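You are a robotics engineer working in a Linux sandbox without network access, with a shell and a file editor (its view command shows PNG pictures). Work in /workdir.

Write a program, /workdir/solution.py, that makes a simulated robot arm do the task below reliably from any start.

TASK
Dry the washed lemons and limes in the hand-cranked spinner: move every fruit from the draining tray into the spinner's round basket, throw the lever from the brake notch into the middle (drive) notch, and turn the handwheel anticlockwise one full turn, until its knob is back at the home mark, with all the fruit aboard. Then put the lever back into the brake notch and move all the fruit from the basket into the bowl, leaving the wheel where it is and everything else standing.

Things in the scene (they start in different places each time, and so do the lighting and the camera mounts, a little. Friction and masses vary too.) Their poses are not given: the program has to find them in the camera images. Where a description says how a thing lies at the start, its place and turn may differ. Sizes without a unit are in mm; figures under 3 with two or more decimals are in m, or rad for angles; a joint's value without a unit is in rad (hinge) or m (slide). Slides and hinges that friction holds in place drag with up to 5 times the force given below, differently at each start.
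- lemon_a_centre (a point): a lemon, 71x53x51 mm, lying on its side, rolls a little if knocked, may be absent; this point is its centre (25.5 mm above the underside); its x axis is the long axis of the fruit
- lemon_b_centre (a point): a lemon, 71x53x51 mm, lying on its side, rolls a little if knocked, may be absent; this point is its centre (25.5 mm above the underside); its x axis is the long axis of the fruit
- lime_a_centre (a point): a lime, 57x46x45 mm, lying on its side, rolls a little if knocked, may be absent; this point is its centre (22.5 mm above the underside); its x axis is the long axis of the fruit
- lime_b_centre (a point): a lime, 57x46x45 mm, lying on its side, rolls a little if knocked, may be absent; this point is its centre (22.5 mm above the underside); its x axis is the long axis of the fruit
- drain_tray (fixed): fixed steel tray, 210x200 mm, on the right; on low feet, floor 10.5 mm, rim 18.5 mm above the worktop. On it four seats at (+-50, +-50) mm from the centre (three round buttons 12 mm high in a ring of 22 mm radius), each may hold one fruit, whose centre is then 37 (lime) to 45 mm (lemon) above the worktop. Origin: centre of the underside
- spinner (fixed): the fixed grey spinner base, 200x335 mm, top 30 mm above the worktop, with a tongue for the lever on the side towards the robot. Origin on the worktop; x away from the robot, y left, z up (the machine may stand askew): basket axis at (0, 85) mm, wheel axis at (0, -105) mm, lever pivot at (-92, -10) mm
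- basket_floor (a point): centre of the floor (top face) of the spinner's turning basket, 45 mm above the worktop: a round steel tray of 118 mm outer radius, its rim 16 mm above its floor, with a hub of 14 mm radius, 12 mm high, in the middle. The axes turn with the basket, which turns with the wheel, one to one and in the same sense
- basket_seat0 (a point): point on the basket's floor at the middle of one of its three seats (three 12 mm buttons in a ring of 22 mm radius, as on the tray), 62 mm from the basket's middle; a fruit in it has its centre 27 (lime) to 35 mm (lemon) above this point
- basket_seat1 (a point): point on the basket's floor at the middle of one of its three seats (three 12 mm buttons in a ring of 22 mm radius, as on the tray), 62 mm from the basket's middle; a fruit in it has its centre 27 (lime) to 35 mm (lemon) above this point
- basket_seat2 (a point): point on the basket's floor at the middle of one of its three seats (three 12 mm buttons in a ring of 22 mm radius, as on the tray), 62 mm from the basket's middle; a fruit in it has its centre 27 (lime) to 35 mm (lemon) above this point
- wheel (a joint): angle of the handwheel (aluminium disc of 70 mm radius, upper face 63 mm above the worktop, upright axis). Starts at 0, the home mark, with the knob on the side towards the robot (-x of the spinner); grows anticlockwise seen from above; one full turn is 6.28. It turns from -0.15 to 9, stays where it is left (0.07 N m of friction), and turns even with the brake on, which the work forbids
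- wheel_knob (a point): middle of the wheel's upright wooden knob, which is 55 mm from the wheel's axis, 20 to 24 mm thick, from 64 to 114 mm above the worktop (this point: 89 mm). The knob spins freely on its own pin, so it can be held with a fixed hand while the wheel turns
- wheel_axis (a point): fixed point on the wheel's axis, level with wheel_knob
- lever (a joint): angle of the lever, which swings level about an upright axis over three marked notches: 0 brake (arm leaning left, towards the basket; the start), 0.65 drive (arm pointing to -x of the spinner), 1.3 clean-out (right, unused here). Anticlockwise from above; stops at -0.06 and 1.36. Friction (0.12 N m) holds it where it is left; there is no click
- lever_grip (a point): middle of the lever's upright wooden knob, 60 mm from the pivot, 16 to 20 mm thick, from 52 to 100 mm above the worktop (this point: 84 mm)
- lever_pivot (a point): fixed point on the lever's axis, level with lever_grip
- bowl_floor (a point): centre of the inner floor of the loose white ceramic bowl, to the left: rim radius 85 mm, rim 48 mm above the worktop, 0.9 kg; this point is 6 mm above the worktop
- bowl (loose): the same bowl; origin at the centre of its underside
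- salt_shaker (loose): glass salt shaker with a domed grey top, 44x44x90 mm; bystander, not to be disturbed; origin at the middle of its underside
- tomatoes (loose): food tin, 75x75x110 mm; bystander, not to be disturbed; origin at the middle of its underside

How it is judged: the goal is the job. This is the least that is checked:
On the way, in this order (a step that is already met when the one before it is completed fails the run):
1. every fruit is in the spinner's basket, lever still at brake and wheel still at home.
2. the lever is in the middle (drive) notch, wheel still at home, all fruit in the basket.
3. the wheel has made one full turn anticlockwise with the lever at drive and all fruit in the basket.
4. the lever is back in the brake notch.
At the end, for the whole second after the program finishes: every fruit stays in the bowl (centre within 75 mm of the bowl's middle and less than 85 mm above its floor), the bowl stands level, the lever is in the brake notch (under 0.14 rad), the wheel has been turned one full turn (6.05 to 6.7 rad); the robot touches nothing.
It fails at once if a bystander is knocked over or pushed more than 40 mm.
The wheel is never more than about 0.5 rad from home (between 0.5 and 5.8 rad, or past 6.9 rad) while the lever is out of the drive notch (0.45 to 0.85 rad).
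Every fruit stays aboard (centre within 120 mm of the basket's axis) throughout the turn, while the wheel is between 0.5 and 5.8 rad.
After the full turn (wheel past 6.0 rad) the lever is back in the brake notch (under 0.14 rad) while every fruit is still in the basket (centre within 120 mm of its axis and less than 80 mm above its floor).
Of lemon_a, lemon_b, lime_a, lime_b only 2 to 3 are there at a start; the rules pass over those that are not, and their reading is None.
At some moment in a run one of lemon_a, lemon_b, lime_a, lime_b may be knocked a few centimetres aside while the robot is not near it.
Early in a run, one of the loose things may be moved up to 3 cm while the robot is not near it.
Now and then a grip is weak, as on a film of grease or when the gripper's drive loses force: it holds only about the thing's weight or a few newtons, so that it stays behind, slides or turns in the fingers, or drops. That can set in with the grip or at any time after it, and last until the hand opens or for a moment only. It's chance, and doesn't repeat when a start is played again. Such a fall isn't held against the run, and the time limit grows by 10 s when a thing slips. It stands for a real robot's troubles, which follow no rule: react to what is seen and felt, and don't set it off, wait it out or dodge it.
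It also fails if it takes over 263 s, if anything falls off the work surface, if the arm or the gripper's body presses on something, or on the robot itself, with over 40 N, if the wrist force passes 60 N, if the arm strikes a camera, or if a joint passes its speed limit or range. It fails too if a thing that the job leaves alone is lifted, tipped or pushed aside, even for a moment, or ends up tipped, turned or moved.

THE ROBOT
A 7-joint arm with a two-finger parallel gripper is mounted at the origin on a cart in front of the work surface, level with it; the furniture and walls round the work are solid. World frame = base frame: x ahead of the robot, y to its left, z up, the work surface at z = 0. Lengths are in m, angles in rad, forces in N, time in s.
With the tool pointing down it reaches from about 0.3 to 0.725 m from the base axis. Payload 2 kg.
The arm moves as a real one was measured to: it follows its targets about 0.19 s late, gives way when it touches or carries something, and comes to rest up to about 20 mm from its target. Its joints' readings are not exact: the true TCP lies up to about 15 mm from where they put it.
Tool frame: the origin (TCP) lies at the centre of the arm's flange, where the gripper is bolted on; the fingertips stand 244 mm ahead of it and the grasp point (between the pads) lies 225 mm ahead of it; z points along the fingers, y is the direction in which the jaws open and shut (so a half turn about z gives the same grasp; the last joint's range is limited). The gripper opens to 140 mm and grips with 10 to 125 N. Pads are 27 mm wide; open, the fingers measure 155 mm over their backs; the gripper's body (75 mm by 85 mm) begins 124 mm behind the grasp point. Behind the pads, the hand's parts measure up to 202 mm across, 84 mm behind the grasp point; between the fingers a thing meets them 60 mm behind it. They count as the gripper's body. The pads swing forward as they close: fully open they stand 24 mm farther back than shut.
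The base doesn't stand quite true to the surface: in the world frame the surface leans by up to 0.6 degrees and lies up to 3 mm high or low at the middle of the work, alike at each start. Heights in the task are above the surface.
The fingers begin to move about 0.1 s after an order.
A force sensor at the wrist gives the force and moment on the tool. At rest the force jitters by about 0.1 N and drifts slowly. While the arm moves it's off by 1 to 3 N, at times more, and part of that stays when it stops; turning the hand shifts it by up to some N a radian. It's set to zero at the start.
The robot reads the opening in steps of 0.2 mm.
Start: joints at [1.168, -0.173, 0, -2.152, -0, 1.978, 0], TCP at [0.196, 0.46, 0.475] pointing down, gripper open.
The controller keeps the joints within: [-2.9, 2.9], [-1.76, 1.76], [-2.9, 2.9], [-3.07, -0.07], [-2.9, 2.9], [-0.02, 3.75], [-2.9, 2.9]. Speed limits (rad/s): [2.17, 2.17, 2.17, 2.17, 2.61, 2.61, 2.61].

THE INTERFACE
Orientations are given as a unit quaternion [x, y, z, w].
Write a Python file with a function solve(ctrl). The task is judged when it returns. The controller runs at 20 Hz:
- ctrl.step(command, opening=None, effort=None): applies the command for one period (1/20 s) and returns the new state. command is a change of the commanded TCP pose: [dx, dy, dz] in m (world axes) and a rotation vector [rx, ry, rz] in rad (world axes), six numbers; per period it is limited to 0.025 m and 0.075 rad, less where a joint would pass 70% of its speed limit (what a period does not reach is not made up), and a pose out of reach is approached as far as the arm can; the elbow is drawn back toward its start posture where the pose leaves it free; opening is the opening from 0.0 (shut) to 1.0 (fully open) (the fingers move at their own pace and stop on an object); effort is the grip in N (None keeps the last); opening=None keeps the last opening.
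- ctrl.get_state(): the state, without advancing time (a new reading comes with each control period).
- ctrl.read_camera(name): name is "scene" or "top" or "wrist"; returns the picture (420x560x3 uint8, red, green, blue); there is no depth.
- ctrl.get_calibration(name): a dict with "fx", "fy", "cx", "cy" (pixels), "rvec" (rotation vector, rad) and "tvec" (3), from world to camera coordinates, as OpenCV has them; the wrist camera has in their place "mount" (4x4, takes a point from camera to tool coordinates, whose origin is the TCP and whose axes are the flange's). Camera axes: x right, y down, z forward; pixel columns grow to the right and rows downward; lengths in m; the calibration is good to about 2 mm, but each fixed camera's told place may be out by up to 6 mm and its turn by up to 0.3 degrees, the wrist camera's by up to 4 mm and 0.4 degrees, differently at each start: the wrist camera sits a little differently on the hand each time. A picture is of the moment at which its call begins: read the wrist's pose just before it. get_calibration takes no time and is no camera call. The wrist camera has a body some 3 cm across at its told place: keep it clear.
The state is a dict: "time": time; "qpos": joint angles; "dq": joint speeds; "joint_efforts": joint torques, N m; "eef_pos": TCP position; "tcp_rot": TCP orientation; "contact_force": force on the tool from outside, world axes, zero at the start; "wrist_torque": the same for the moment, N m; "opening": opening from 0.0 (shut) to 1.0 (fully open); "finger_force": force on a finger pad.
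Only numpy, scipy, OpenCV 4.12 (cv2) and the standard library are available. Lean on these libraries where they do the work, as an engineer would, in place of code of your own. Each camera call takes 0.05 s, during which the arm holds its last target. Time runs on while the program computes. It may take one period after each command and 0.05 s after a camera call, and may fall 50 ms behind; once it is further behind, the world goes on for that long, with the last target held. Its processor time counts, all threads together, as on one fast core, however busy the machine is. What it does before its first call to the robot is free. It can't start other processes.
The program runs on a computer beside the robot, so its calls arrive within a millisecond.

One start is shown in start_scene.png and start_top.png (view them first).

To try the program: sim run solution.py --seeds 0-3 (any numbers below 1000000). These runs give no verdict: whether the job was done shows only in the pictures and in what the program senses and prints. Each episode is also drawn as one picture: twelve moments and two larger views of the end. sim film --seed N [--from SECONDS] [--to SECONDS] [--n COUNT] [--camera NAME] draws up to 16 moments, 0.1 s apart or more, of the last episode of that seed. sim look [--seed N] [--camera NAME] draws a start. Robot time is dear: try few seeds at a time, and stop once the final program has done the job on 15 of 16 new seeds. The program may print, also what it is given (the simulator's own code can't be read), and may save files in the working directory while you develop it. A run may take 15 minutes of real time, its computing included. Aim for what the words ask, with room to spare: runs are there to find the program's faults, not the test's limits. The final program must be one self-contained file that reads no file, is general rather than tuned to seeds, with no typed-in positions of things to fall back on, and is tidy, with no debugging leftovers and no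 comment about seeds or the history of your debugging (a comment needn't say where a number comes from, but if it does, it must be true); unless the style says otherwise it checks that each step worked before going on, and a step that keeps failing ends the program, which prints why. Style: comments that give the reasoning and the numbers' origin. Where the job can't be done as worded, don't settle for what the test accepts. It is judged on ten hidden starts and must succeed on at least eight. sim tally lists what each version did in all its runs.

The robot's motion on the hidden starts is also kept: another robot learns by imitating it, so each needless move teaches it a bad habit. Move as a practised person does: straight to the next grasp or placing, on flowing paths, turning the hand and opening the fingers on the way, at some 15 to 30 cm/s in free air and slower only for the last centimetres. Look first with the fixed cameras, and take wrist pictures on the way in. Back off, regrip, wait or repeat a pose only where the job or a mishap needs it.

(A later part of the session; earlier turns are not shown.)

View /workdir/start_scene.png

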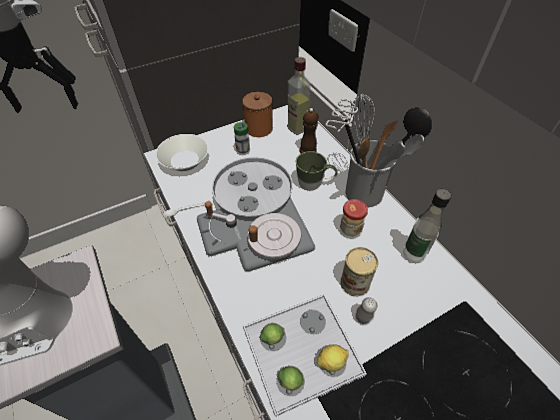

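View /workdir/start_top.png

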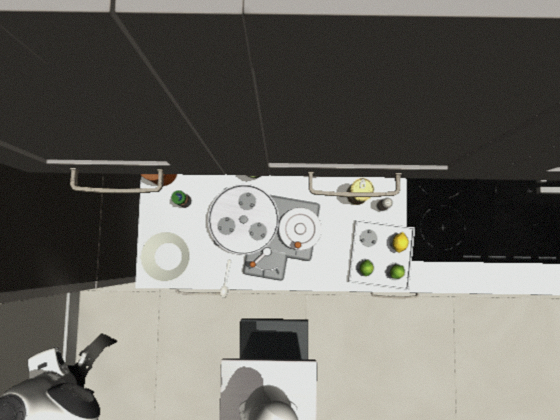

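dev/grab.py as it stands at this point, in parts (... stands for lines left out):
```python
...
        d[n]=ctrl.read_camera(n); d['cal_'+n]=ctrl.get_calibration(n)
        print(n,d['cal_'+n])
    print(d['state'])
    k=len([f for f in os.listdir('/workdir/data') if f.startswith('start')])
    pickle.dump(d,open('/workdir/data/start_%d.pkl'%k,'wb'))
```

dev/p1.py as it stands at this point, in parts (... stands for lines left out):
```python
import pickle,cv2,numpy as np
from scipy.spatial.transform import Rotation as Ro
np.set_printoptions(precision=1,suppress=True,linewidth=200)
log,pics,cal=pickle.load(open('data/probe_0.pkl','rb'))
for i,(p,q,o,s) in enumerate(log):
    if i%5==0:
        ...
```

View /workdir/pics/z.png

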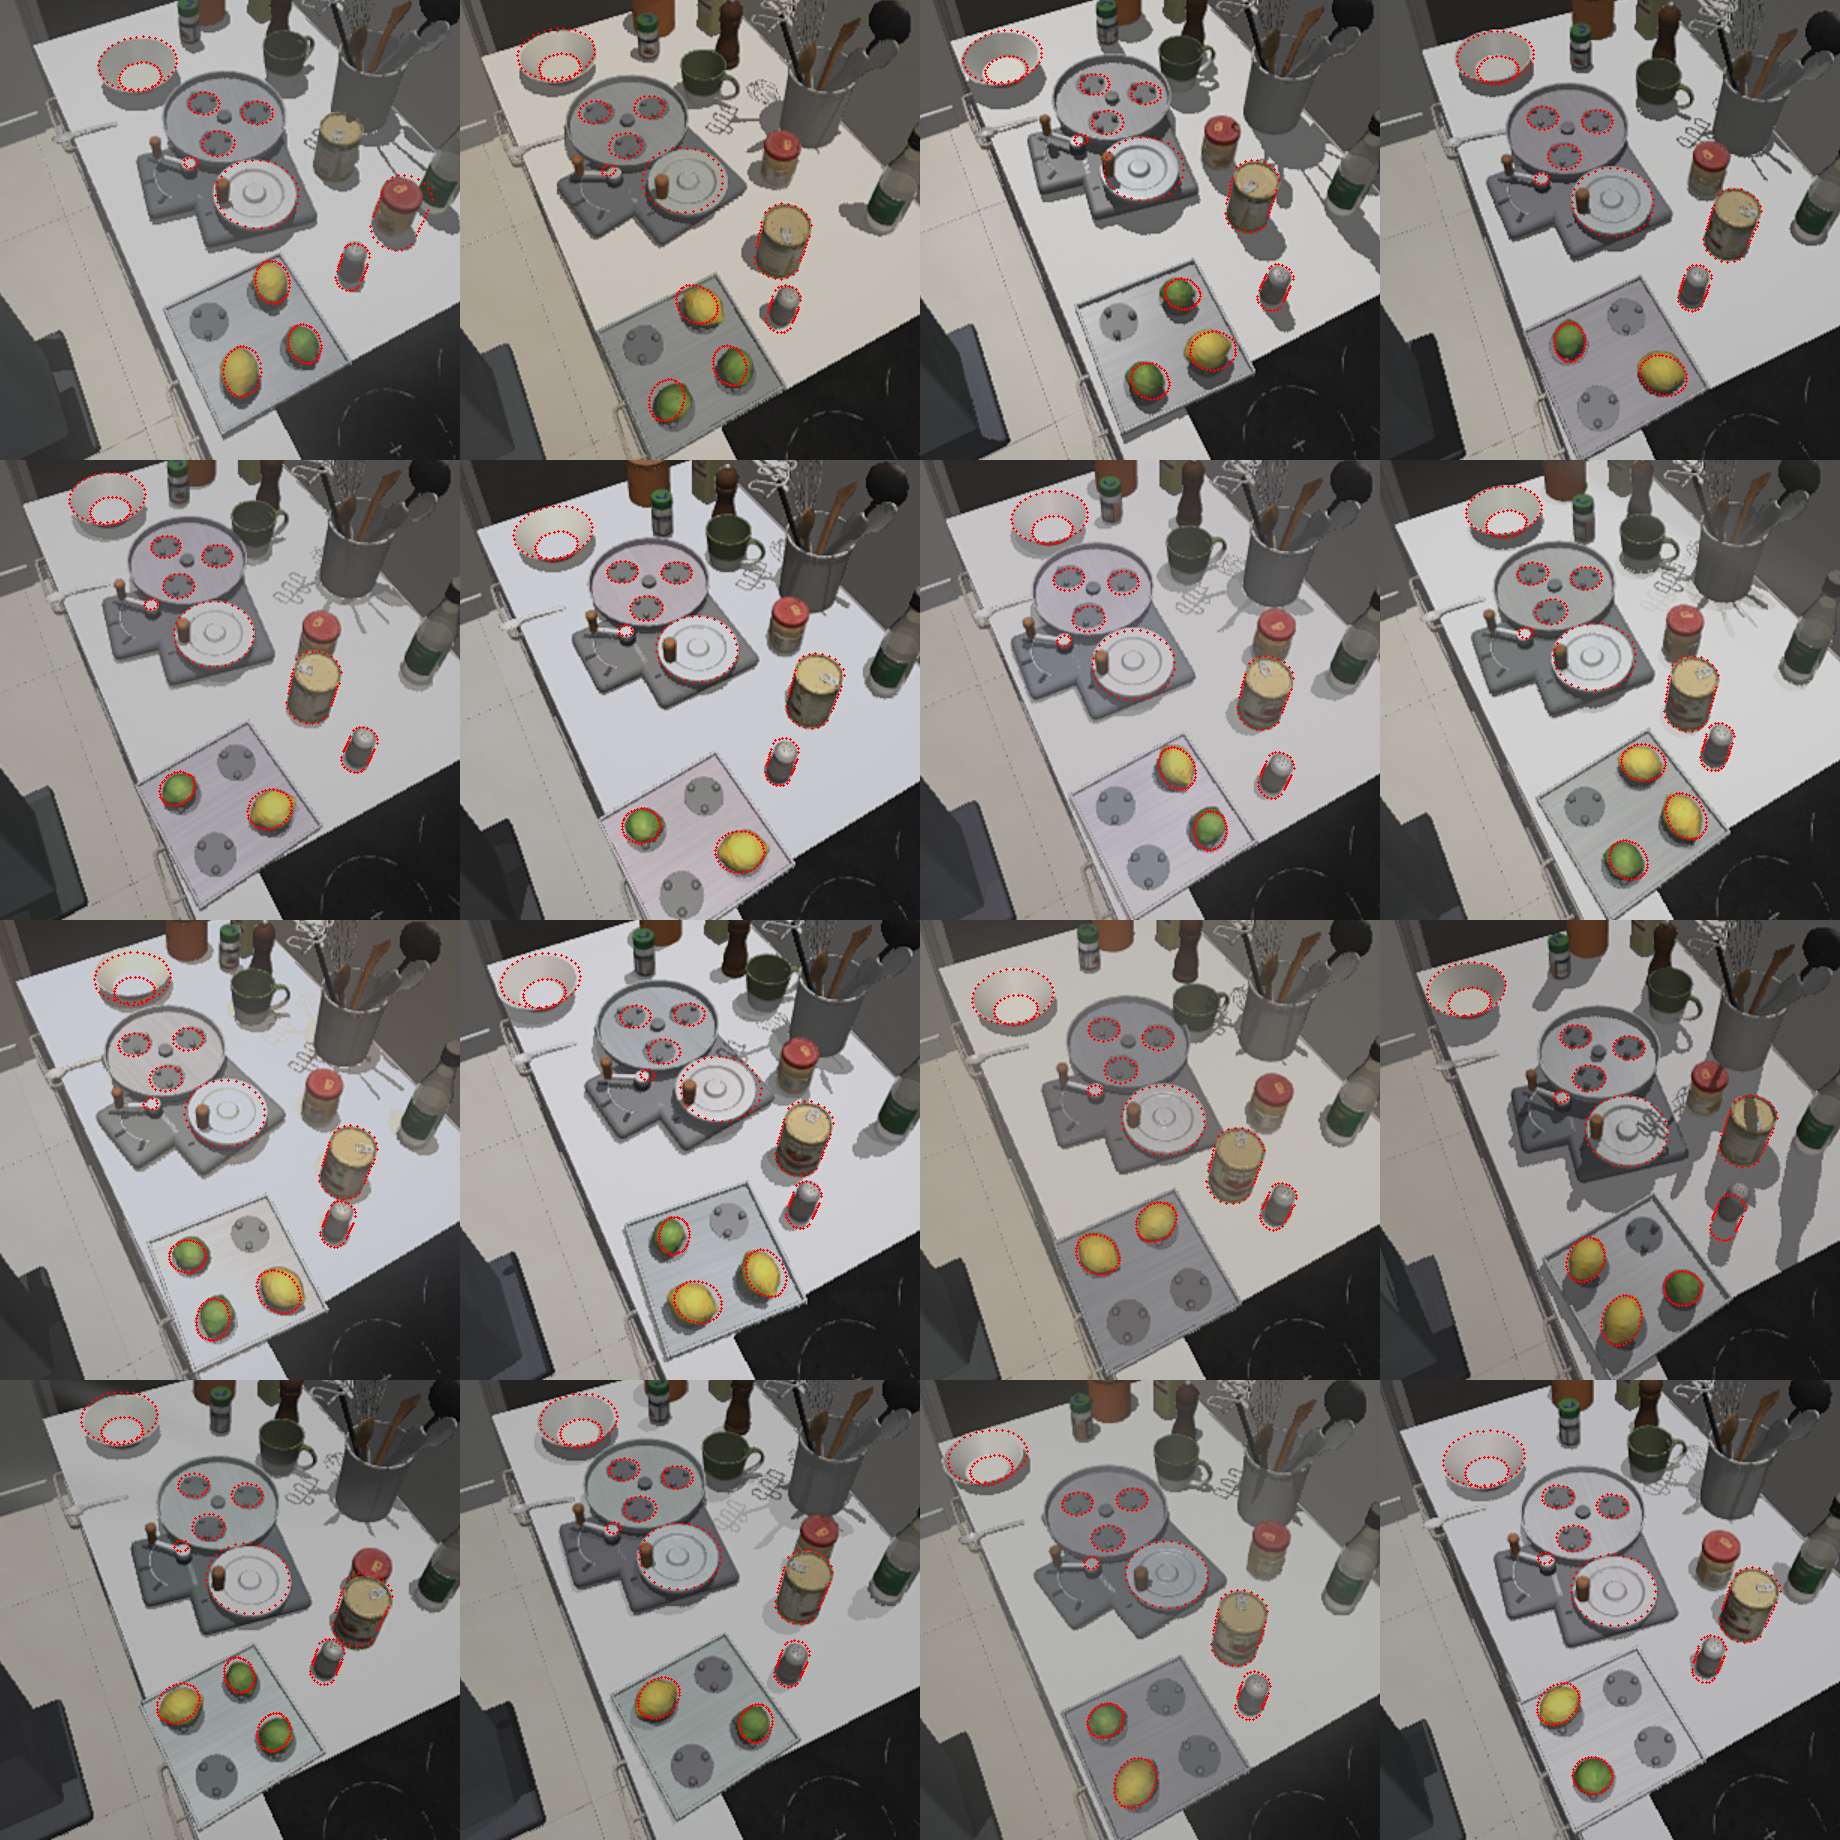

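```bash
cd /workdir; python3 - <<'E'
s=open('dev/part1.py').read()
s=s.replace('''        circle(LEVER_CAP, CAP_RADIUS, 10, bright_inside=True),
        # The flanks and the front of the dark tongue, measured in wrist pictures.
        line((-0.115, 0.056, 0.026), (-0.175, 0.056, 0.026), 5)[:, :0],
    ], axis=1)''','''        circle(LEVER_CAP, CAP_RADIUS, 10, bright_inside=True)], axis=1)''')
s=s.replace("def find_spinner(top, scene):","def find_spinner(top):")
s=s[:s.index('def find_bystanders')]
s+='''def find_bystanders(top, scene, spinner):
    """The tin and the salt shaker, searched for behind the wheel and the tray.
    The shaker's outline is that of its body, without the dome."""
    behind = spinner.to_world(WHEEL_CENTRE * [1, 1, 0]) + (0.1, -0.15, 0.0)
    shifts = grid(np.arange(-0.1, 0.13, 0.004), np.arange(-0.22, 0.22, 0.004))
    tin, salt = Bystander(0.0375, 0.110, behind), Bystander(0.020, 0.080, behind)
    tin.state += tin.best_shift([scene], shifts)[1]  # the cupboards may hide it from above
    salt.state += salt.best_shift([scene, scene, top], shifts)[1]
    return [tin, salt]


# ---- The arm -----------------------------------------------------------------
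def hand_rotation(yaw):
    return Rotation.from_euler("xz", [np.pi, yaw])


def jacobian(joints):
    """Flange Jacobian, from the Franka arm's link table (which reproduces the
    reported TCP to 0.1 mm)."""
    offsets = (0, 0, 0, 0.0825, -0.0825, 0, 0.088)
    lengths = (0.333, 0, 0.316, 0, 0.384, 0, 0.107)
    twists = np.pi / 2 * np.array([0, -1, 1, 1, -1, 1, 1])
    rotation, origin, axes, origins = np.eye(3), np.zeros(3), [], []
    for offset, length, twist, joint in zip(offsets, lengths, twists, joints):
        origin = origin + offset * rotation[:, 0]
        rotation = rotation @ cv2.Rodrigues(np.array([twist, 0.0, 0.0]))[0] @ turned(joint)
        origin = origin + length * rotation[:, 2]
        axes.append(rotation[:, 2])
        origins.append(origin)
    return np.hstack([np.cross(axes, origin - np.array(origins)), axes]).T


class Stroke:
    """A move from rest to rest, with smooth ramps up to and down from its speed."""

    def __init__(self, start, way_time, ramp=0.6):
        """way_time is the way divided by the top speed."""
        self.start, self.ramp, self.way_time = start, ramp, max(way_time, 0.2)
        self.end = start + self.way_time + ramp

    def done(self, time):
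        """Share of the way covered."""
        def run_up(t):
            u = np.clip(t / self.ramp, 0, 1)
            return self.ramp * (u ** 3 - u ** 4 / 2) + max(t - self.ramp, 0)

        t = time - self.start
        return (run_up(t) - run_up(t - self.way_time)) / self.way_time


class Arm:
    """Makes the fingertips follow a target pose despite friction and load."""

    JOINT_STEP = 0.62 * PERIOD * np.array([2.17] * 4 + [2.61] * 3)  # under the controller's 70 %
    TRIM_RATE = np.array([3.0] * 3 + [1.5] * 3)  # per s; well damped with the 0.19 s lag
    TRIM_LIMIT = np.array([0.04] * 3 + [0.12] * 3)

    def __init__(self, ctrl):
        self.ctrl = ctrl
        self.state = ctrl.get_state()
        self.sent = self.state["eef_pos"], Rotation.from_quat(self.state["tcp_rot"])
        self.target, self.expected = self.pose, self.pose
        self.pending = deque([self.target] * 3, maxlen=3)
        self.velocity = np.zeros(4)
        self.trim = np.zeros(6)
        self.gap_order, self.effort = STROKE, None

    @property
    def time(self):
        return self.ctrl.get_state()["time"]

    @property
    def pose(self):
        rotation = Rotation.from_quat(self.state["tcp_rot"]).as_matrix()
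        return np.append(self.state["eef_pos"] + rotation @ TIP, np.arctan2(rotation[1, 0], rotation[0, 0]))

    @property
    def gap(self):
        return self.state["opening"] * STROKE

    @property
    def force(self):
        return self.state["contact_force"]

    def step(self, target=None):
        """One period towards target. The controller drops what it cannot reach in
        a period, so the step is shortened here and the rest follows in the next."""
        move = np.zeros(4) if target is None else target - self.target
        joint_move = np.linalg.pinv(jacobian(self.state["qpos"])) @ [*move[:3], 0, 0, move[3]]
        move /= max(1.0, np.linalg.norm(move[:3]) / 0.023, abs(move[3]) / 0.07,
                    np.max(np.abs(joint_move) / self.JOINT_STEP))
        previous, self.target = self.target, self.target + move
        rotation = Rotation.from_rotvec(self.trim[3:]) * hand_rotation(self.target[3])
        position = self.target[:3] + self.trim[:3] - rotation.apply(TIP)
        command = np.append(position - self.sent[0], (rotation * self.sent[1].inv()).as_rotvec())
        self.sent = position, rotation
        before = self.state["time"]
        self.state = self.ctrl.step(command, self.gap_order / STROKE, self.effort)
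        periods = max(1, round((self.state["time"] - before) / PERIOD))
        self.velocity = move / (periods * PERIOD)

        # Measured response: two periods' delay, then 35 % of the rest per period.
        # Only what the arm misses beyond that lag is integrated into the trim.
        for held in [previous] * (periods - 1) + [self.target]:
            self.pending.append(held)
            self.expected = self.expected + 0.35 * (self.pending[0] - self.expected)
        lean = hand_rotation(self.expected[3]) * Rotation.from_quat(self.state["tcp_rot"]).inv()
        miss = np.append((self.expected - self.pose)[:3], lean.as_rotvec())
        self.trim += self.TRIM_RATE * PERIOD * min(periods, 2) * miss
        self.trim = np.clip(self.trim, -self.TRIM_LIMIT, self.TRIM_LIMIT)

    def wait(self, seconds):
        for _ in range(round(seconds / PERIOD)):
            self.step()

    def settle(self, tolerance, seconds):
        """Let the arm catch up with its target."""
        for _ in range(round(seconds / PERIOD)):
            if np.linalg.norm((self.target - self.pose)[:3]) < tolerance:
                return
            self.step()

    def brake(self):
        velocity = self.velocity
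        for share in (0.8, 0.6, 0.4, 0.2):
            self.step(self.target + share * PERIOD * velocity)

    def yield_upwards(self):
        """After a touch: take back the lead that the target has over the hand."""
        self.step(np.array([*self.target[:2], max(self.target[2], self.pose[2]), self.target[3]]))
        self.expected[2] = self.target[2]
        self.pending.extend([self.target] * 3)

    def grip(self, effort):
        """Close until the fingers stand still; returns the gap."""
        self.gap_order, self.effort = 0.0, effort
        self.wait(0.15)  # the fingers start 0.1 s late
        for _ in range(25):
            before = self.gap
            self.step()
            if abs(before - self.gap) < 0.0005:
                break
        return self.gap

    def release(self, gap, free_trim=None):
        """Open. free_trim is the trim from before a load bent the arm: going back
        to it as the fingers open keeps the hand from springing after the load."""
        self.gap_order = gap
        for left in range(6, 0, -1):
            if free_trim is not None:
                self.trim += (free_trim - self.trim) / left
            self.step()


# ---- Where the fingers fit ---------------------------------------------------
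def in_hand_frame(points, place, yaw):
    """Distances from the hand's middle along the pads and across them, and heights."""
    local = (points - [place[0], place[1], 0.0]) @ turned(yaw)
    return np.abs(local[:, 0]), np.abs(local[:, 1]), local[:, 2]


def finger_room(points, pose, gap):
    """Least distance between the points and the fingers as they come down to
    pose and close. Some 45 mm above the tips the fingers widen to the knuckles."""
    along, across, z = in_hand_frame(points, pose, pose[3])
    height = z - pose[2]
    outside = gap / 2 + np.interp(height, [0.045, 0.07], [PAD_THICKNESS, KNUCKLE])
    return np.max([along - PAD_HALF_WIDTH, across - outside, -2 * height], axis=0).min(initial=1.0)


def near(points, place):
    return points[apart(points, place) < 0.1]


def plan_grasp(fruit, obstacles, yaw_now):
    """(pose, gap) for taking a fruit: across its waist if there is room, and with
    little turning. The costs are in mm of finger room given up."""
    kind, obstacles, options = fruit.kind, near(obstacles, fruit.state), []
    # A lemon pops out if it is gripped far off its waist; a lime is nearly round.
    skews, skew_cost = ((0, 0.3, -0.3, 0.55, -0.55), 25) if kind is LEMON else (np.arange(-4, 5) * 0.39, 9)
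    for skew in skews:
        width = 2 * np.hypot(kind.half_length * np.sin(skew), kind.radius * np.cos(skew))
        yaw = yaw_now + wrap(fruit.state[3] + skew - yaw_now, np.pi)
        if abs(yaw) > MAX_YAW:
            yaw -= np.copysign(np.pi, yaw)
        for slack, depth, cost in ((0.028, kind.depth, 0), (0.016, kind.depth, 4), (0.016, 0.005, 9)):
            pose = np.append(fruit.position - (0, 0, depth), yaw)
            cramp = max(0.0, 0.008 - finger_room(obstacles, pose, width + slack))
            cost += 2000 * cramp + skew_cost * abs(skew) + 2 * abs(yaw - yaw_now)
            options.append((cost, pose, width + slack))
    return min(options, key=lambda option: option[0])[1:]


def plan_release(kind, hold, spots, obstacles):
    """Index of the best of the spots (resting centre, yaw, cost) and the pose at
    which to let go there: as low as the fruit and the opening fingers allow."""
    options = []
    for index, (centre, yaw, cost) in enumerate(spots):
        along, across, z = in_hand_frame(near(obstacles, centre), centre, yaw)
        inside = 1 - (along / kind.half_length) ** 2 - (across / kind.radius) ** 2
        resting = np.max((z + kind.radius * np.sqrt(np.abs(inside)))[inside > 0], initial=centre[2])
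        under = (along < PAD_HALF_WIDTH + 0.004) & (across > kind.radius - 0.004) \\
            & (across < kind.radius + RELEASE_SLACK / 2 + PAD_THICKNESS + 0.003)
        tips = np.max(z[under] + 0.002, initial=resting - hold.depth)
        pose = np.append(centre - hold.along * unit(yaw), yaw)
        pose[2] = tips
        options.append((cost + 1000 * (tips + hold.depth - centre[2]), index, pose))
    return min(options, key=lambda option: option[0])[1:]


# ---- The job -----------------------------------------------------------------
# Where the held fruit's centre is: along the pads and above the fingertips.
Hold = namedtuple("Hold", "fruit along depth width")

MAX_YAW = 1.75  # keeps the last joint in range, and the camera off the utensils at the back
CRUISE_HEIGHT = 0.145  # of the fingertips: 30 mm above the wheel's knob, the tallest thing on the way
CARRY_HEIGHT = 0.160  # a held fruit hangs 15 mm below the fingertips
CRUISE_SPEED, LIFT_SPEED, TURN_SPEED, CRANK_SPEED = 0.28, 0.18, 1.0, 0.09
FRUIT_GRIP, KNOB_GRIP = 30.0, 50.0  # N; a fruit weighs about 1 N, a knob drags with up to 10 N
RELEASE_SLACK = 0.014
PICTURE_INTERVAL = 0.25
TRIES = 5


class Job:
    def __init__(self, ctrl):
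        self.ctrl = ctrl
        self.calibration = {name: ctrl.get_calibration(name) for name in ("top", "scene", "wrist")}
        self.mount = self.calibration["wrist"]["mount"].copy()
        top, scene = self.fixed_view("top"), self.fixed_view("scene")
        self.spinner = find_spinner(top)
        self.bowl = find_bowl(top, scene, self.spinner)
        self.bystanders = find_bystanders(top, scene, self.spinner)
        self.fruit = find_fruit(top, scene)
        if not 2 <= len(self.fruit) <= 3:
            raise Failure(f"{len(self.fruit)} fruit seen on the tray instead of two or three")
        self.spinner_from_top = self.spinner.position
        self.calibrate_wrist()
        self.arm = Arm(ctrl)
        self.hold = None
        self.looked_at = -np.inf

    # -- Looking --
    def fixed_view(self, name):
        calibration = self.calibration[name]
        rotation = cv2.Rodrigues(calibration["rvec"])[0].T
        return View(self.ctrl.read_camera(name), calibration, rotation, -rotation @ calibration["tvec"])

    def calibrate_wrist(self):
        view = View(self.ctrl.read_camera("wrist"), self.calibration["wrist"],
                    self.mount[:3, :3], self.mount[:3, 3])
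        fingertips = Fingertips()
        if fingertips.fit(view, reaches=(9, 4, 2)):  # otherwise the told mount will do
            self.mount[:3, 3] -= fingertips.state

    def wrist_view(self):
        state = self.ctrl.get_state()
        image = self.ctrl.read_camera("wrist")
        flange, rotation = state["eef_pos"], Rotation.from_quat(state["tcp_rot"]).as_matrix()
        view = View(image, self.calibration["wrist"], rotation @ self.mount[:3, :3],
                    flange + rotation @ self.mount[:3, 3])
        parts = hand_parts(state["opening"] * STROKE)
        if self.hold:
            parts.append(TIP + box((-0.038, 0.038), (-0.028, 0.028), (-self.hold.depth,)))
        for part in parts:
            view.hide(flange + part @ rotation.T)
        self.looked_at = state["time"]
        return view

    def lying_fruit(self):
        return [fruit for fruit in self.fruit if not (self.hold and fruit is self.hold.fruit)]

    def match_fruit(self, view, offset=0.0):
        """Pairs (fruit, sighting). A fruit is looked for within 10 cm of its last
        place, which covers a knock; a lost one anywhere."""
        for kind in (LEMON, LIME):
            known = [fruit for fruit in self.lying_fruit() if fruit.kind is kind]
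            sightings = sight_fruit(view, kind, self.spinner.state[2] + 0.05) if known else []
            if not sightings:
                continue
            ways = np.array([[apart(view.at_height(s.pixel, fruit.state[2]) + offset, fruit.state)
                              for s in sightings] for fruit in known])
            lost = np.array([[fruit.lost] for fruit in known])
            costs = np.where(lost, 0.1 + 0.1 * ways, np.where(ways < 0.1, ways, 1.0))
            yield from ((known[i], sightings[j]) for i, j in zip(*linear_sum_assignment(costs))
                        if costs[i, j] < 1.0)

    def look(self, *subjects):
        """Update the fruit and the spinner from a wrist picture, and the bowl or a
        knob if it is among the subjects. Returns whether the knobs were seen."""
        view = self.wrist_view()
        for fruit, sighting in self.match_fruit(view):
            if fruit.follow(view, sighting):
                fruit.seen_at, fruit.lost = self.looked_at, False
        for fruit in self.lying_fruit():
            points = fruit.surface()
            if fruit.seen_at < self.looked_at and view.shows(points).all():
                fruit.lost |= sample(view.coloured, view.project(points)[None]).mean() < 0.1
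        angles = {}
        for knob in (WHEEL, LEVER):
            if knob in subjects:
                angles[knob.name] = None
        self.spinner.follow(view)
        if self.bowl in subjects:
            self.bowl.follow(view)
        seen = True
        for knob in (WHEEL, LEVER):
            if knob in subjects:
                angle = self.spinner.read_knob(knob, view, 0.7)
                if angle is None:
                    seen = False
                else:
                    self.spinner.set_angle(knob, angle)
        return seen

    def survey(self, name):
        """Check the fruit with a fixed camera. It is too coarse to improve on the
        wrist's estimates, so only a clear change of place is taken over."""
        view = self.fixed_view(name)
        tin = self.bystanders[0]
        view.hide(np.vstack([tin.surface(), tin.surface() * [1, 1, 0]]))
        offset = (self.spinner.position - self.spinner_from_top) * [1, 1, 0]
        for fruit, sighting in self.match_fruit(view, offset):
            point = view.at_height(sighting.pixel, fruit.state[2]) + offset
            if fruit.lost or apart(point, fruit.state) > 0.04:
                fruit.move_to(point, sighting.yaw)

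    def search(self, fruit):
        """Find a lost fruit: from here if possible, else from high above the
        spinner, the bowl and the tray's side, which also unblocks the fixed cameras."""
        tongue = self.spinner.to_world(LEVER_CAP)
        lookouts = [(tongue[0], y, 0.25, 0.0) for y in (tongue[1], self.bowl.state[1], tongue[1] - 0.3)]
        for lookout in [None] + lookouts:
            if lookout:
                self.travel(lambda: (np.array(lookout), STROKE))
            self.look()
            for name in ("top", "scene"):
                if fruit.lost:
                    self.survey(name)
            if not fruit.lost:
                return
        raise Failure(f"a {fruit.kind.name} is nowhere to be seen")

    def obstacles(self, but):
        things = [self.spinner, self.bowl, *self.bystanders, *(f for f in self.fruit if f is not but)]
        return np.vstack([thing.surface() for thing in things])

    # -- Moving --
    def travel(self, plan, subjects=(), trouble=lambda: False, touch=6.0):
        """Go to the (pose, gap) that plan() gives, asking it again after every
        picture. Ends early when trouble() says so, or when the descent meets
        more than touch newtons. Returns how far above its goal the hand stopped,
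        or None after trouble."""
        arm = self.arm
        start, now = arm.target.copy(), arm.time
        aim, gap = plan()
        way = apart(start, aim)
        height = self.spinner.state[2] + (CARRY_HEIGHT if self.hold else CRUISE_HEIGHT)
        height = max(aim[2], start[2] if way < 0.012 else height)
        rising = height - start[2] > 0.02
        # The overlaps round the corners, and still leave the first and the last
        # 45 mm of height upright: that takes the fingers past the fruit's tops.
        cross = Stroke(now + 0.35 * rising, max(way / CRUISE_SPEED, abs(aim[3] - start[3]) / TURN_SPEED))
        rise = Stroke(now, (height - start[2]) / LIFT_SPEED) if rising else cross
        descent = Stroke(max(cross.end - 0.55, rise.end - 0.2 if rising else now),
                         (height - aim[2]) / LIFT_SPEED)
        eased, goal = aim.copy(), aim.copy()
        forces = deque(maxlen=8)
        while now < descent.end:
            if now - self.looked_at > PICTURE_INTERVAL - 0.01 and now < descent.end - 0.45:
                self.look(*subjects)
                aim, gap = plan()
            if trouble():
                arm.brake()
                return None
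            if gap is not None and (not rising or now > cross.start + 0.25):
                arm.gap_order = gap
            # Two filters in a row blend corrections in without a jolt.
            eased += 0.4 * (aim - eased)
            goal += 0.4 * (eased - goal)
            now = arm.time + PERIOD
            target = start + (goal - start) * cross.done(now)
            target[2] = (start[2] + (height - start[2]) * rise.done(now)
                         + (goal[2] - height) * descent.done(now))
            arm.step(target)
            now = arm.time
            # The sensor's offset wanders, so a touch is a rise over its recent past.
            forces.append(arm.force[2])
            if now > descent.start + 0.3 and forces[-1] - np.median(forces) > touch:
                arm.yield_upwards()
                return arm.pose[2] - aim[2]
        arm.step(aim)
        arm.settle(0.002, 0.5)
        return arm.pose[2] - aim[2]

    # -- Fruit --
    def pick(self, fruit):
        arm, began = self.arm, self.arm.time
        planned = [arm.target]

        def plan():
            pose, gap = plan_grasp(fruit, self.obstacles(fruit), planned[-1][3])
            if arm.pose[2] < pose[2] + 0.07 and apart(arm.pose, pose) < 0.03 and len(planned) > 1:
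                pose[3] = planned[-1][3]  # too low to turn any more
            planned.append(pose)
            return pose, gap

        def trouble():
            """Never come down on a fruit that has not been seen, or is rolling."""
            closing_in = arm.velocity[2] < -0.02 and arm.pose[2] < fruit.state[2] + 0.065
            astray = apart(arm.target, fruit.state) > 0.018
            fruit.lost |= closing_in and fruit.seen_at < began
            return fruit.lost or (closing_in and astray)

        short = self.travel(plan, [self.bowl] if self.bowl.seen_from is not None else [], trouble)
        if short is None:
            return False
        if short > fruit.kind.depth - 0.002:
            print(f"a finger landed on something beside a {fruit.kind.name}")
            self.back_off()
            return False
        open_gap = arm.gap_order
        width = arm.grip(FRUIT_GRIP)
        if not 1.7 * fruit.kind.radius < width < 2.3 * fruit.kind.half_length:
            print(f"missed a {fruit.kind.name}")
            arm.release(open_gap)
            self.back_off()
            return False
        offset = fruit.position - arm.pose[:3]
        self.hold = Hold(fruit, offset @ unit(arm.pose[3]), offset[2], width)
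        return True

    def back_off(self):
        """Straight up, for a fresh view of what lies below."""
        pose = self.arm.target.copy()
        pose[2] = self.spinner.state[2] + CRUISE_HEIGHT
        self.travel(lambda: (pose, None))

    def spots(self, vessel, kind):
        """Places for a fruit: (its centre at rest, yaw of the hand, cost in mm)."""
        spinner = self.spinner
        if vessel is spinner:
            # The seats, nearest to the robot first; the floor between them if a
            # knocked fruit is in the way.
            places = [(spinner.seat(i) + (0, 0, kind.seated), cost) for i, cost in ((2, 0), (1, 1), (0, 2))]
            between = BASKET_AXIS + 0.078 * unit(spinner.angle(WHEEL) + np.pi * np.array([1, 3, 5]) / 3)
            places += [(point + (0, 0, kind.radius), 20) for point in spinner.to_world(between)]
        else:
            # Three fruit of 53 mm touch on a ring of 31 mm.
            ring = vessel.position + 0.031 * unit(np.arange(3) * 2 * np.pi / 3)
            places = [(point + (0, 0, BOWL_FLOOR[1] + kind.radius), 0) for point in ring]
        return [(centre, spinner.yaw + turn, cost + 6 * abs(turn))
                for centre, cost in places for turn in (0.0, 0.5, -0.5, 1.0, -1.0)]

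    def place(self, vessel):
        arm, hold, fruit = self.arm, self.hold, self.hold.fruit
        chosen = None

        def plan():
            nonlocal chosen
            spots = self.spots(vessel, fruit.kind)
            if chosen is not None:
                # Change the choice only for a real gain, and not at the last moment.
                centre, yaw, cost = spots[chosen]
                spots[chosen] = centre, yaw, cost - (1000 if apart(arm.pose, centre) < 0.08 else 8)
            chosen, pose = plan_release(fruit.kind, hold, spots, self.obstacles(fruit))
            return pose, None

        def dropped():
            return arm.gap < 1.4 * fruit.kind.radius

        arrived = self.travel(plan, [vessel], dropped, touch=2.5) is not None and not dropped()
        self.hold = None
        if arrived:
            fruit.move_to(arm.pose[:3] + hold.along * unit(arm.pose[3]) + (0, 0, hold.depth), arm.pose[3])
            arm.release(arm.gap + RELEASE_SLACK)
        else:
            print(f"a {fruit.kind.name} slipped from the fingers")
            self.watch_fall(fruit, hold.width + 0.028)

    def watch_fall(self, fruit, gap):
        """Open the hand and follow a dropped fruit until it lies still."""
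        fruit.move_to(np.append(self.arm.pose[:2], self.spinner.state[2] + 0.05), fruit.state[3])
        fruit.lost = True
        self.arm.release(gap)
        for _ in range(10):
            before, was_lost = fruit.position, fruit.lost
            self.look()
            if was_lost == fruit.lost and apart(before, fruit.state) < 0.003:
                return
            self.arm.wait(0.2)

    def strays(self, vessel):
        return [fruit for fruit in self.fruit if fruit.lost or not vessel.holds(fruit.state)]

    def gather(self, vessel):
        """Bring every fruit into the basket or the bowl, nearest first."""
        for _ in range(TRIES * len(self.fruit)):
            strays = self.strays(vessel)
            if not strays:
                return
            fruit = min(strays, key=lambda f: (not f.lost, apart(f.state, self.arm.pose)))
            if fruit.lost:
                self.search(fruit)
            elif np.hypot(*fruit.state[:2]) > REACH[1]:
                raise Failure(f"a {fruit.kind.name} has rolled out of reach")
            elif self.pick(fruit):
                self.place(vessel)
        if self.strays(vessel):
            raise Failure("a fruit keeps getting away")

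    # -- Lever and wheel --
    def knob_pose(self, knob, angle):
        """Fingertips 28 mm below the knob's top, which keeps them above the
        basket's rim. The pads face the way the knob has to end up going, so its
        last position does not depend on friction: the hand turns with the lever,
        and keeps the bearing of the home mark at the wheel, whose knob spins."""
        yaw = self.spinner.yaw + (angle - DRIVE if knob is LEVER else 0.0)
        return np.append(self.spinner.knob_point(knob, angle, knob.top - 0.028), yaw)

    def swing(self, knob, goal):
        """Lead the held knob round its axis; False if it left the fingers."""
        arm, spinner = self.arm, self.spinner
        start, width = spinner.angle(knob), arm.gap
        stroke = Stroke(arm.time, abs(goal - start) * knob.arm / CRANK_SPEED if knob is WHEEL
                        else abs(goal - start) / TURN_SPEED)
        axis = spinner.to_world(np.append(knob.pivot, knob.top - 0.028))
        # A stiff knob bends the arm, and the trim needs up to 2 s to make that up.
        while arm.time < stroke.end + 2.0:
            arm.step(self.knob_pose(knob, start + (goal - start) * stroke.done(arm.time + PERIOD)))
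            if abs(arm.gap - width) > 0.005 or np.linalg.norm(arm.force) > 35:
                arm.brake()
                return False
            x, y = (arm.pose[:3] - axis)[:2]
            angle = spinner.angle(knob)
            spinner.set_angle(knob, angle + wrap(np.arctan2(y, x) - spinner.yaw - knob.zero - angle))
            if arm.time > stroke.end - 0.1 and abs(spinner.angle(knob) - goal) < 0.025:
                break
        return True

    def set_knob(self, knob, goal, vessel):
        """Bring the lever or the wheel to goal, with all the fruit in vessel."""
        arm, spinner = self.arm, self.spinner
        gap = 2 * knob.radius + 0.026
        for _ in range(TRIES):
            self.gather(vessel)
            short = self.travel(lambda: (self.knob_pose(knob, spinner.angle(knob)), gap), [knob])
            if short > 0.012:
                print(f"a finger landed on the {knob.name}'s knob")
                self.back_off()
                continue
            free_trim = arm.trim.copy()
            gripped = abs(arm.grip(KNOB_GRIP) - 2 * knob.radius) < 0.006
            self.survey("scene")
            if self.strays(vessel):
                arm.release(gap, free_trim)
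                continue
            held = gripped and self.swing(knob, goal)
            arm.release(gap, free_trim)
            if not (held and self.look(knob)):
                print(f"lost the {knob.name}'s knob")
                self.back_off()
                if not self.look(knob):
                    continue
            # 0.08 rad is under 5 mm at the knob, and well inside a notch.
            if abs(spinner.angle(knob) - goal) < 0.08:
                return
        raise Failure(f"the {knob.name} does not get to {goal:.2f} rad")

    def keep_wheel(self, angle, vessel):
        """A falling fruit can nudge the basket, and the wheel with it."""
        if abs(self.spinner.angle(WHEEL) - angle) > 0.16:
            print("the wheel has been nudged off its mark")
            self.set_knob(WHEEL, angle, vessel)

    def run(self):
        basket = self.spinner
        self.gather(basket)
        self.keep_wheel(0.0, basket)
        self.set_knob(LEVER, DRIVE, basket)
        self.set_knob(WHEEL, FULL_TURN, basket)
        self.set_knob(LEVER, BRAKE, basket)
        for _ in range(TRIES):
            self.gather(self.bowl)
            self.keep_wheel(FULL_TURN, self.bowl)
            self.back_off()
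            self.look(self.bowl)
            if not self.strays(self.bowl):
                return
        raise Failure("the fruit does not stay in the bowl")


def solve(ctrl):
    try:
        Job(ctrl).run()
        print("done: the fruit is spun and lies in the bowl")
    except Failure as reason:
        print(f"stopped: {reason}")
'''
s=s.replace('''        angles = {}
        for knob in (WHEEL, LEVER):
            if knob in subjects:
                angles[knob.name] = None
''','')
s=s.replace('''    def shape(self, yaw):''','''    def move_to(self, position, yaw):
        """Take over a rough new place."""
        self.state = np.append(position, yaw)
        self.covariance = np.diag(np.square([0.01, 0.01, 0.015, 0.5]))
        self.lost = False

    def shape(self, yaw):''')
s=s.replace('WHEEL = Knob("wheel", WHEEL_CENTRE[:2]','WHEEL = Knob("wheel", tuple(WHEEL_CENTRE[:2])').replace('LEVER = Knob("lever", LEVER_CAP[:2]','LEVER = Knob("lever", tuple(LEVER_CAP[:2])')
open('solution.py','w').write(s)
E
cat > dev/mk.py <<'E'
"""Build dev/run.py = solution.py + recorder (optionally with injected mishaps)."""
import sys
s=open('/workdir/solution.py').read()
s+='\n\nINJECT=%r\n'%(sys.argv[1] if len(sys.argv)>1 else '')+open('/workdir/dev/rec.py').read()
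open('/workdir/dev/run.py','w').write(s)
E
cat > dev/rec.py <<'E'
import pickle, os, time as _t, traceback, builtins
_solve=solve
def solve(ctrl):
    L={'steps':[],'pics':[],'ev':[],'looks':[],'cal':{c:ctrl.get_calibration(c) for c in('top','scene','wrist')}}
    J=[None];inj={}
    class C:
        def __getattr__(s,n): return getattr(ctrl,n)
        def step(s,c,o=None,e=None):
            j=J[0]
            if INJECT: o=inject(j,o)
            st=ctrl.step(c,o,e)
            L['steps'].append((st,j.arm.target.copy(),j.arm.trim.copy(),o,np.array(c)))
            if inj.get('fake'): st=dict(st,opening=0.0)
            return st
        def read_camera(s,n):
            st=ctrl.get_state();im=ctrl.read_camera(n);L['pics'].append((n,st,im));return im
    def inject(j,o):
        return o
    def ev(*a):
        m='%.2f '%ctrl.get_state()['time']+' '.join(str(x) for x in a);L['ev'].append(m);return m
    globals()['print']=lambda *a:builtins.print(ev('!!',*a))
    f=lambda v:np.array2string(np.asarray(v,float)*1e3,precision=1,suppress_small=True,max_line_width=200)
    def wrapm(cls,name,after):
        o=getattr(cls,name)
        def w(s,*a,**k):
            if cls is Job:J[0]=s
            r=o(s,*a,**k);after(s,a,r);return r
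        setattr(cls,name,w)
    def snap(s,a,r):
        L['looks'].append(dict(pic=len(L['pics'])-1,t=s.looked_at,sp=s.spinner.state.copy(),lever=s.spinner.lever,bowl=s.bowl.state.copy(),hold=s.hold and s.fruit.index(s.hold.fruit),fruit=[(x.kind.name,x.state.copy(),x.seen_at==s.looked_at,x.lost) for x in s.fruit],mount=s.mount,r=r))
    wrapm(Job,'look',snap)
    wrapm(Job,'travel',lambda s,a,r:ev('travel',r if r is None else round(r*1e3,1),'pose',f(s.arm.pose),'err',f(s.arm.pose-s.arm.target),'F',s.arm.force.round(1)))
    wrapm(Job,'pick',lambda s,a,r:ev('pick',a[0].kind.name,r,f(a[0].state),s.hold and f(s.hold[1:]),'F',s.arm.force.round(1)))
    wrapm(Job,'place',lambda s,a,r:ev('placed; wheel %.3f'%s.spinner.state[6]))
    wrapm(Job,'search',lambda s,a,r:ev('searched',f(a[0].state)))
    wrapm(Job,'swing',lambda s,a,r:ev('swing',a[0].name,r,'%.3f'%s.spinner.angle(a[0]),'gap %.1f'%(s.arm.gap*1e3),'F',s.arm.force.round(1),'trim',f(s.arm.trim)))
    wrapm(Job,'set_knob',lambda s,a,r:ev('set',a[0].name,'%.3f'%s.spinner.angle(a[0])))
    if INJECT: exec(open('/workdir/dev/inj_%s.py'%INJECT).read(),dict(globals(),**locals()),inj); inject=inj.get('inject',inject)
    try: _solve(C())
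    except Exception: builtins.print(traceback.format_exc())
    ctrl.step(np.zeros(6))
    L['end']={n:ctrl.read_camera(n) for n in('top','scene','wrist')}
    k=len([x for x in os.listdir('/workdir/data') if x.startswith('run')]);
    while True:
        try: fh=open('/workdir/data/run_%d.pkl'%k,'xb');break
        except FileExistsError: k+=1
    pickle.dump(L,fh);fh.close();open('/workdir/data/ev_%d.txt'%k,'w').write('\n'.join(L['ev'])+'\n');builtins.print('log',k)
E
cat > dev/t2.py <<'E'
import sys;sys.path.insert(0,'/workdir')
from solution import *
import pickle,time
np.set_printoptions(precision=1,suppress=True,linewidth=220)
log,pics,cal=pickle.load(open('data/probe_0.pkl','rb'))
class C:
    cur=None
    def get_calibration(s,n):return cal[n]
    def get_state(s):return s.cur[2] if s.cur else pics[0][2]
    def read_camera(s,n):return s.cur[3] if s.cur else [p for p in pics if p[0]==n][0][3]
c=C();j=Job(c);out=[]
for p in [p for p in pics if p[0]=='wrist'][4:]:
    c.cur=p;t=time.process_time();o=j.spinner.state.copy();ob=j.bowl.state.copy();r=j.look(j.bowl,WHEEL,LEVER);t=time.process_time()-t
    print('%3.0fms'%(t*1e3),(o!=j.spinner.state)[0],j.spinner.state*1e3,round(j.spinner.lever,2),r,(ob!=j.bowl.state)[0],j.bowl.state*1e3,*[f.state*1e3 if f.seen_at==j.looked_at else f.lost for f in j.fruit])
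    v=j.wrist_view();im=p[3][:,:,::-1].copy();im[v.clear==0]//=2;im[v.clear==0,0]+=70
    for th in [j.spinner,j.bowl]+j.fruit:
        for q in v.project(th.outline(th.state,v)[0]):
            if abs(q).max()<2000:cv2.circle(im,tuple(q.round().astype(int).tolist()),1,(0,0,255),-1)
    out.append(im)
w=[out[i] for i in(2,5,7,9,11,12,14,16,20,22,23,24)]
cv2.imwrite('pics/z.png',np.vstack([np.hstack(w[r*3:r*3+3]) for r in range(4)]))
E
export OMP_NUM_THREADS=1 OPENBLAS_NUM_THREADS=1; python3 dev/t2.py
```

View /workdir/pics/z.png

```text
 27ms False [ 637.2  -67.    -0.2 -197.5    0.     0.     0. ] 0.0 False True [567.1 229.7  14.7] False False False
 30ms True [ 643.1  -77.5   10.8 -201.5    1.   -24.4    0.2] 0.04 False True [571.3 229.3   3.7] False False False
 30ms True [ 642.3  -78.5   12.3 -206.5   -7.9  -25.     3.1] 0.04 False True [572.  228.6   1.3] False False False
 29ms True [ 642.   -78.8   12.8 -209.2  -12.5  -24.8    3.7] 0.05 False True [572.2 228.9   0.7] False False False
 31ms True [ 642.   -79.1   12.9 -210.3  -15.5  -26.6    3.3] 0.03 False True [572.3 228.7   0.1] False False False
 28ms True [ 640.7  -80.8   12.3 -217.   -21.2  -21.2    6. ] 0.01 False True [572.6 229.   -5.2] False False False
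 40ms True [ 643.3  -82.4    5.2 -206.6  -14.9  -25.8  -22.9] 0.0 True False [572.6 229.   -5.2] [ 459.3 -430.4   52.4 1157.8] False False
 42ms True [ 643.   -82.1    0.6 -204.8  -19.4  -23.8  -42.9] 0.05 True False [572.6 229.   -5.2] [ 458.3 -428.4   51.3 1116.1] [ 568.8 -333.2   41.4 1258.1] [ 563.6 -438.5   35.5 1524.6]
 39ms True [ 642.9  -83.3   -0.3 -206.6  -25.   -24.7 -140.4] 0.1 True False [572.6 229.   -5.2] [ 457.8 -427.9   51.4 1096.8] [ 568.  -331.5   40.5 1243. ] [ 562.5 -436.5   35.8 1524.6]
 31ms False [ 642.9  -83.3   -0.3 -206.6  -25.   -24.7 -210.4] 0.1 False False [572.6 229.   -5.2] [ 458.3 -426.3   52.8 1102.8] [ 568.8 -329.9   42.  1252.1] [ 563.1 -434.8   38.3 1531.5]
 30ms False [ 642.9  -83.3   -0.3 -206.6  -25.   -24.7 -210.4] 0.1 False False [572.6 229.   -5.2] [ 458.2 -426.4   52.7 1105.8] [ 568.7 -329.8   42.2 1268.4] [ 563.  -434.8   38.6 1529.3]
 26ms False [ 642.9  -83.3   -0.3 -206.6  -25.   -24.7 -210.4] 0.1 False False [572.6 229.   -5.2] [ 458.3 -426.2   53.2 1087.2] False [ 563.1 -434.5   39.  1627. ]
 22ms False [ 642.9  -83.3   -0.3 -206.6  -25.   -24.7 -210.4] 0.1 False False [572.6 229.   -5.2] [ 458.2 -426.2   53.4 1108.9] False False
 19ms False [ 642.9  -83.3   -0.3 -206.6  -25.   -24.7 -220.4] 0.1 False False [572.6 229.   -5.2] [ 458.2 -426.2   53.6 1106.1] False False
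 22ms False [ 642.9  -83.3   -0.3 -206.6  -25.   -24.7 -210.4] 0.1 False False [572.6 229.   -5.2] [ 458.2 -426.2   53.7 1104.4] False False
 30ms False [ 642.9  -83.3   -0.3 -206.6  -25.   -24.7 -210.4] 0.1 False False [572.6 229.   -5.2] [ 458.3 -426.    53.8 1079.1] False [ 563.5 -434.7   38.4 1654.2]
 31ms False [ 642.9  -83.3   -0.3 -206.6  -25.   -24.7 -210.4] 0.1 False False [572.6 229.   -5.2] [ 458.2 -424.9   52.1 1039.8] [ 569.5 -325.2   38.6 1235.3] [ 561.8 -431.1   39.5 1575.3]
 32ms False [ 642.9  -83.3   -0.3 -206.6  -25.   -24.7 -210.4] 0.1 False False [572.6 229.   -5.2] [ 458.2 -424.9   51.6 1037.9] [ 570.2 -324.5   36.7 1216.3] [ 561.7 -431.    39.6 1567.3]
 33ms False [ 642.9  -83.3   -0.3 -206.6  -25.   -24.7 -210.4] 0.1 False False [572.6 229.   -5.2] [ 458.2 -424.9   51.6 1052.3] [ 570.3 -324.3   35.7 1196.7] [ 561.6 -431.1   40.  1566.5]
 33ms False [ 642.9  -83.3   -0.3 -206.6  -25.   -24.7 -210.4] 0.1 False False [572.6 229.   -5.2] [ 458.3 -425.9   53.1 1091.9] [ 567.3 -329.8   44.3 1238.2] [ 561.9 -434.    40.  1587.8]
 44ms False [ 642.9  -83.3   -0.3 -206.6  -25.   -24.7  -70.4] 0.1 False True [571.2 233.2  -9.8] False [ 565.6 -332.7   51.  1288.1] False
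 33ms True [ 642.4  -79.6    9.6 -211.3  -28.2  -27.    46.8] 0.07 True True [571.1 231.7  -7.5] False False False
 28ms True [ 642.2  -79.1   11.1 -211.3  -27.   -26.8   31.6] 0.09 True True [570.7 231.   -5.8] False False False
 31ms True [ 641.6  -78.3   10.9 -212.2  -27.5  -27.3 -117.1] 0.08 True True [568.8 231.9  -7.1] False False False
 41ms True [ 641.2  -81.     8.9 -209.9  -27.   -27.8  -22. ] 0.0 False True [570.3 230.9  -6. ] False [ 565.5 -332.4   53.2 1297.6] False
 11ms False [ 641.2  -81.     8.9 -209.9  -27.   -27.8  -42. ] -0.06 True False [570.3 230.9  -6. ] False False False
  9ms False [ 641.2  -81.     8.9 -209.9  -27.   -27.8  -42. ] -0.06 True False [570.3 230.9  -6. ] False False False
 14ms False [ 641.2  -81.     8.9 -209.9  -27.   -27.8  -42. ] -0.06 False False [570.3 230.9  -6. ] False False False
 12ms False [ 641.2  -81.     8.9 -209.9  -27.   -27.8  -42. ] -0.02 False False [570.3 230.9  -6. ] False False False
 26ms False [ 641.2  -81.     8.9 -209.9  -27.   -27.8  -42. ] -0.02 False True [569.7 231.4   3.6] False False False
 29ms False [ 641.2  -81.     8.9 -209.9  -27.   -27.8  -42. ] -0.02 False False [569.7 231.4   3.6] False False False
```

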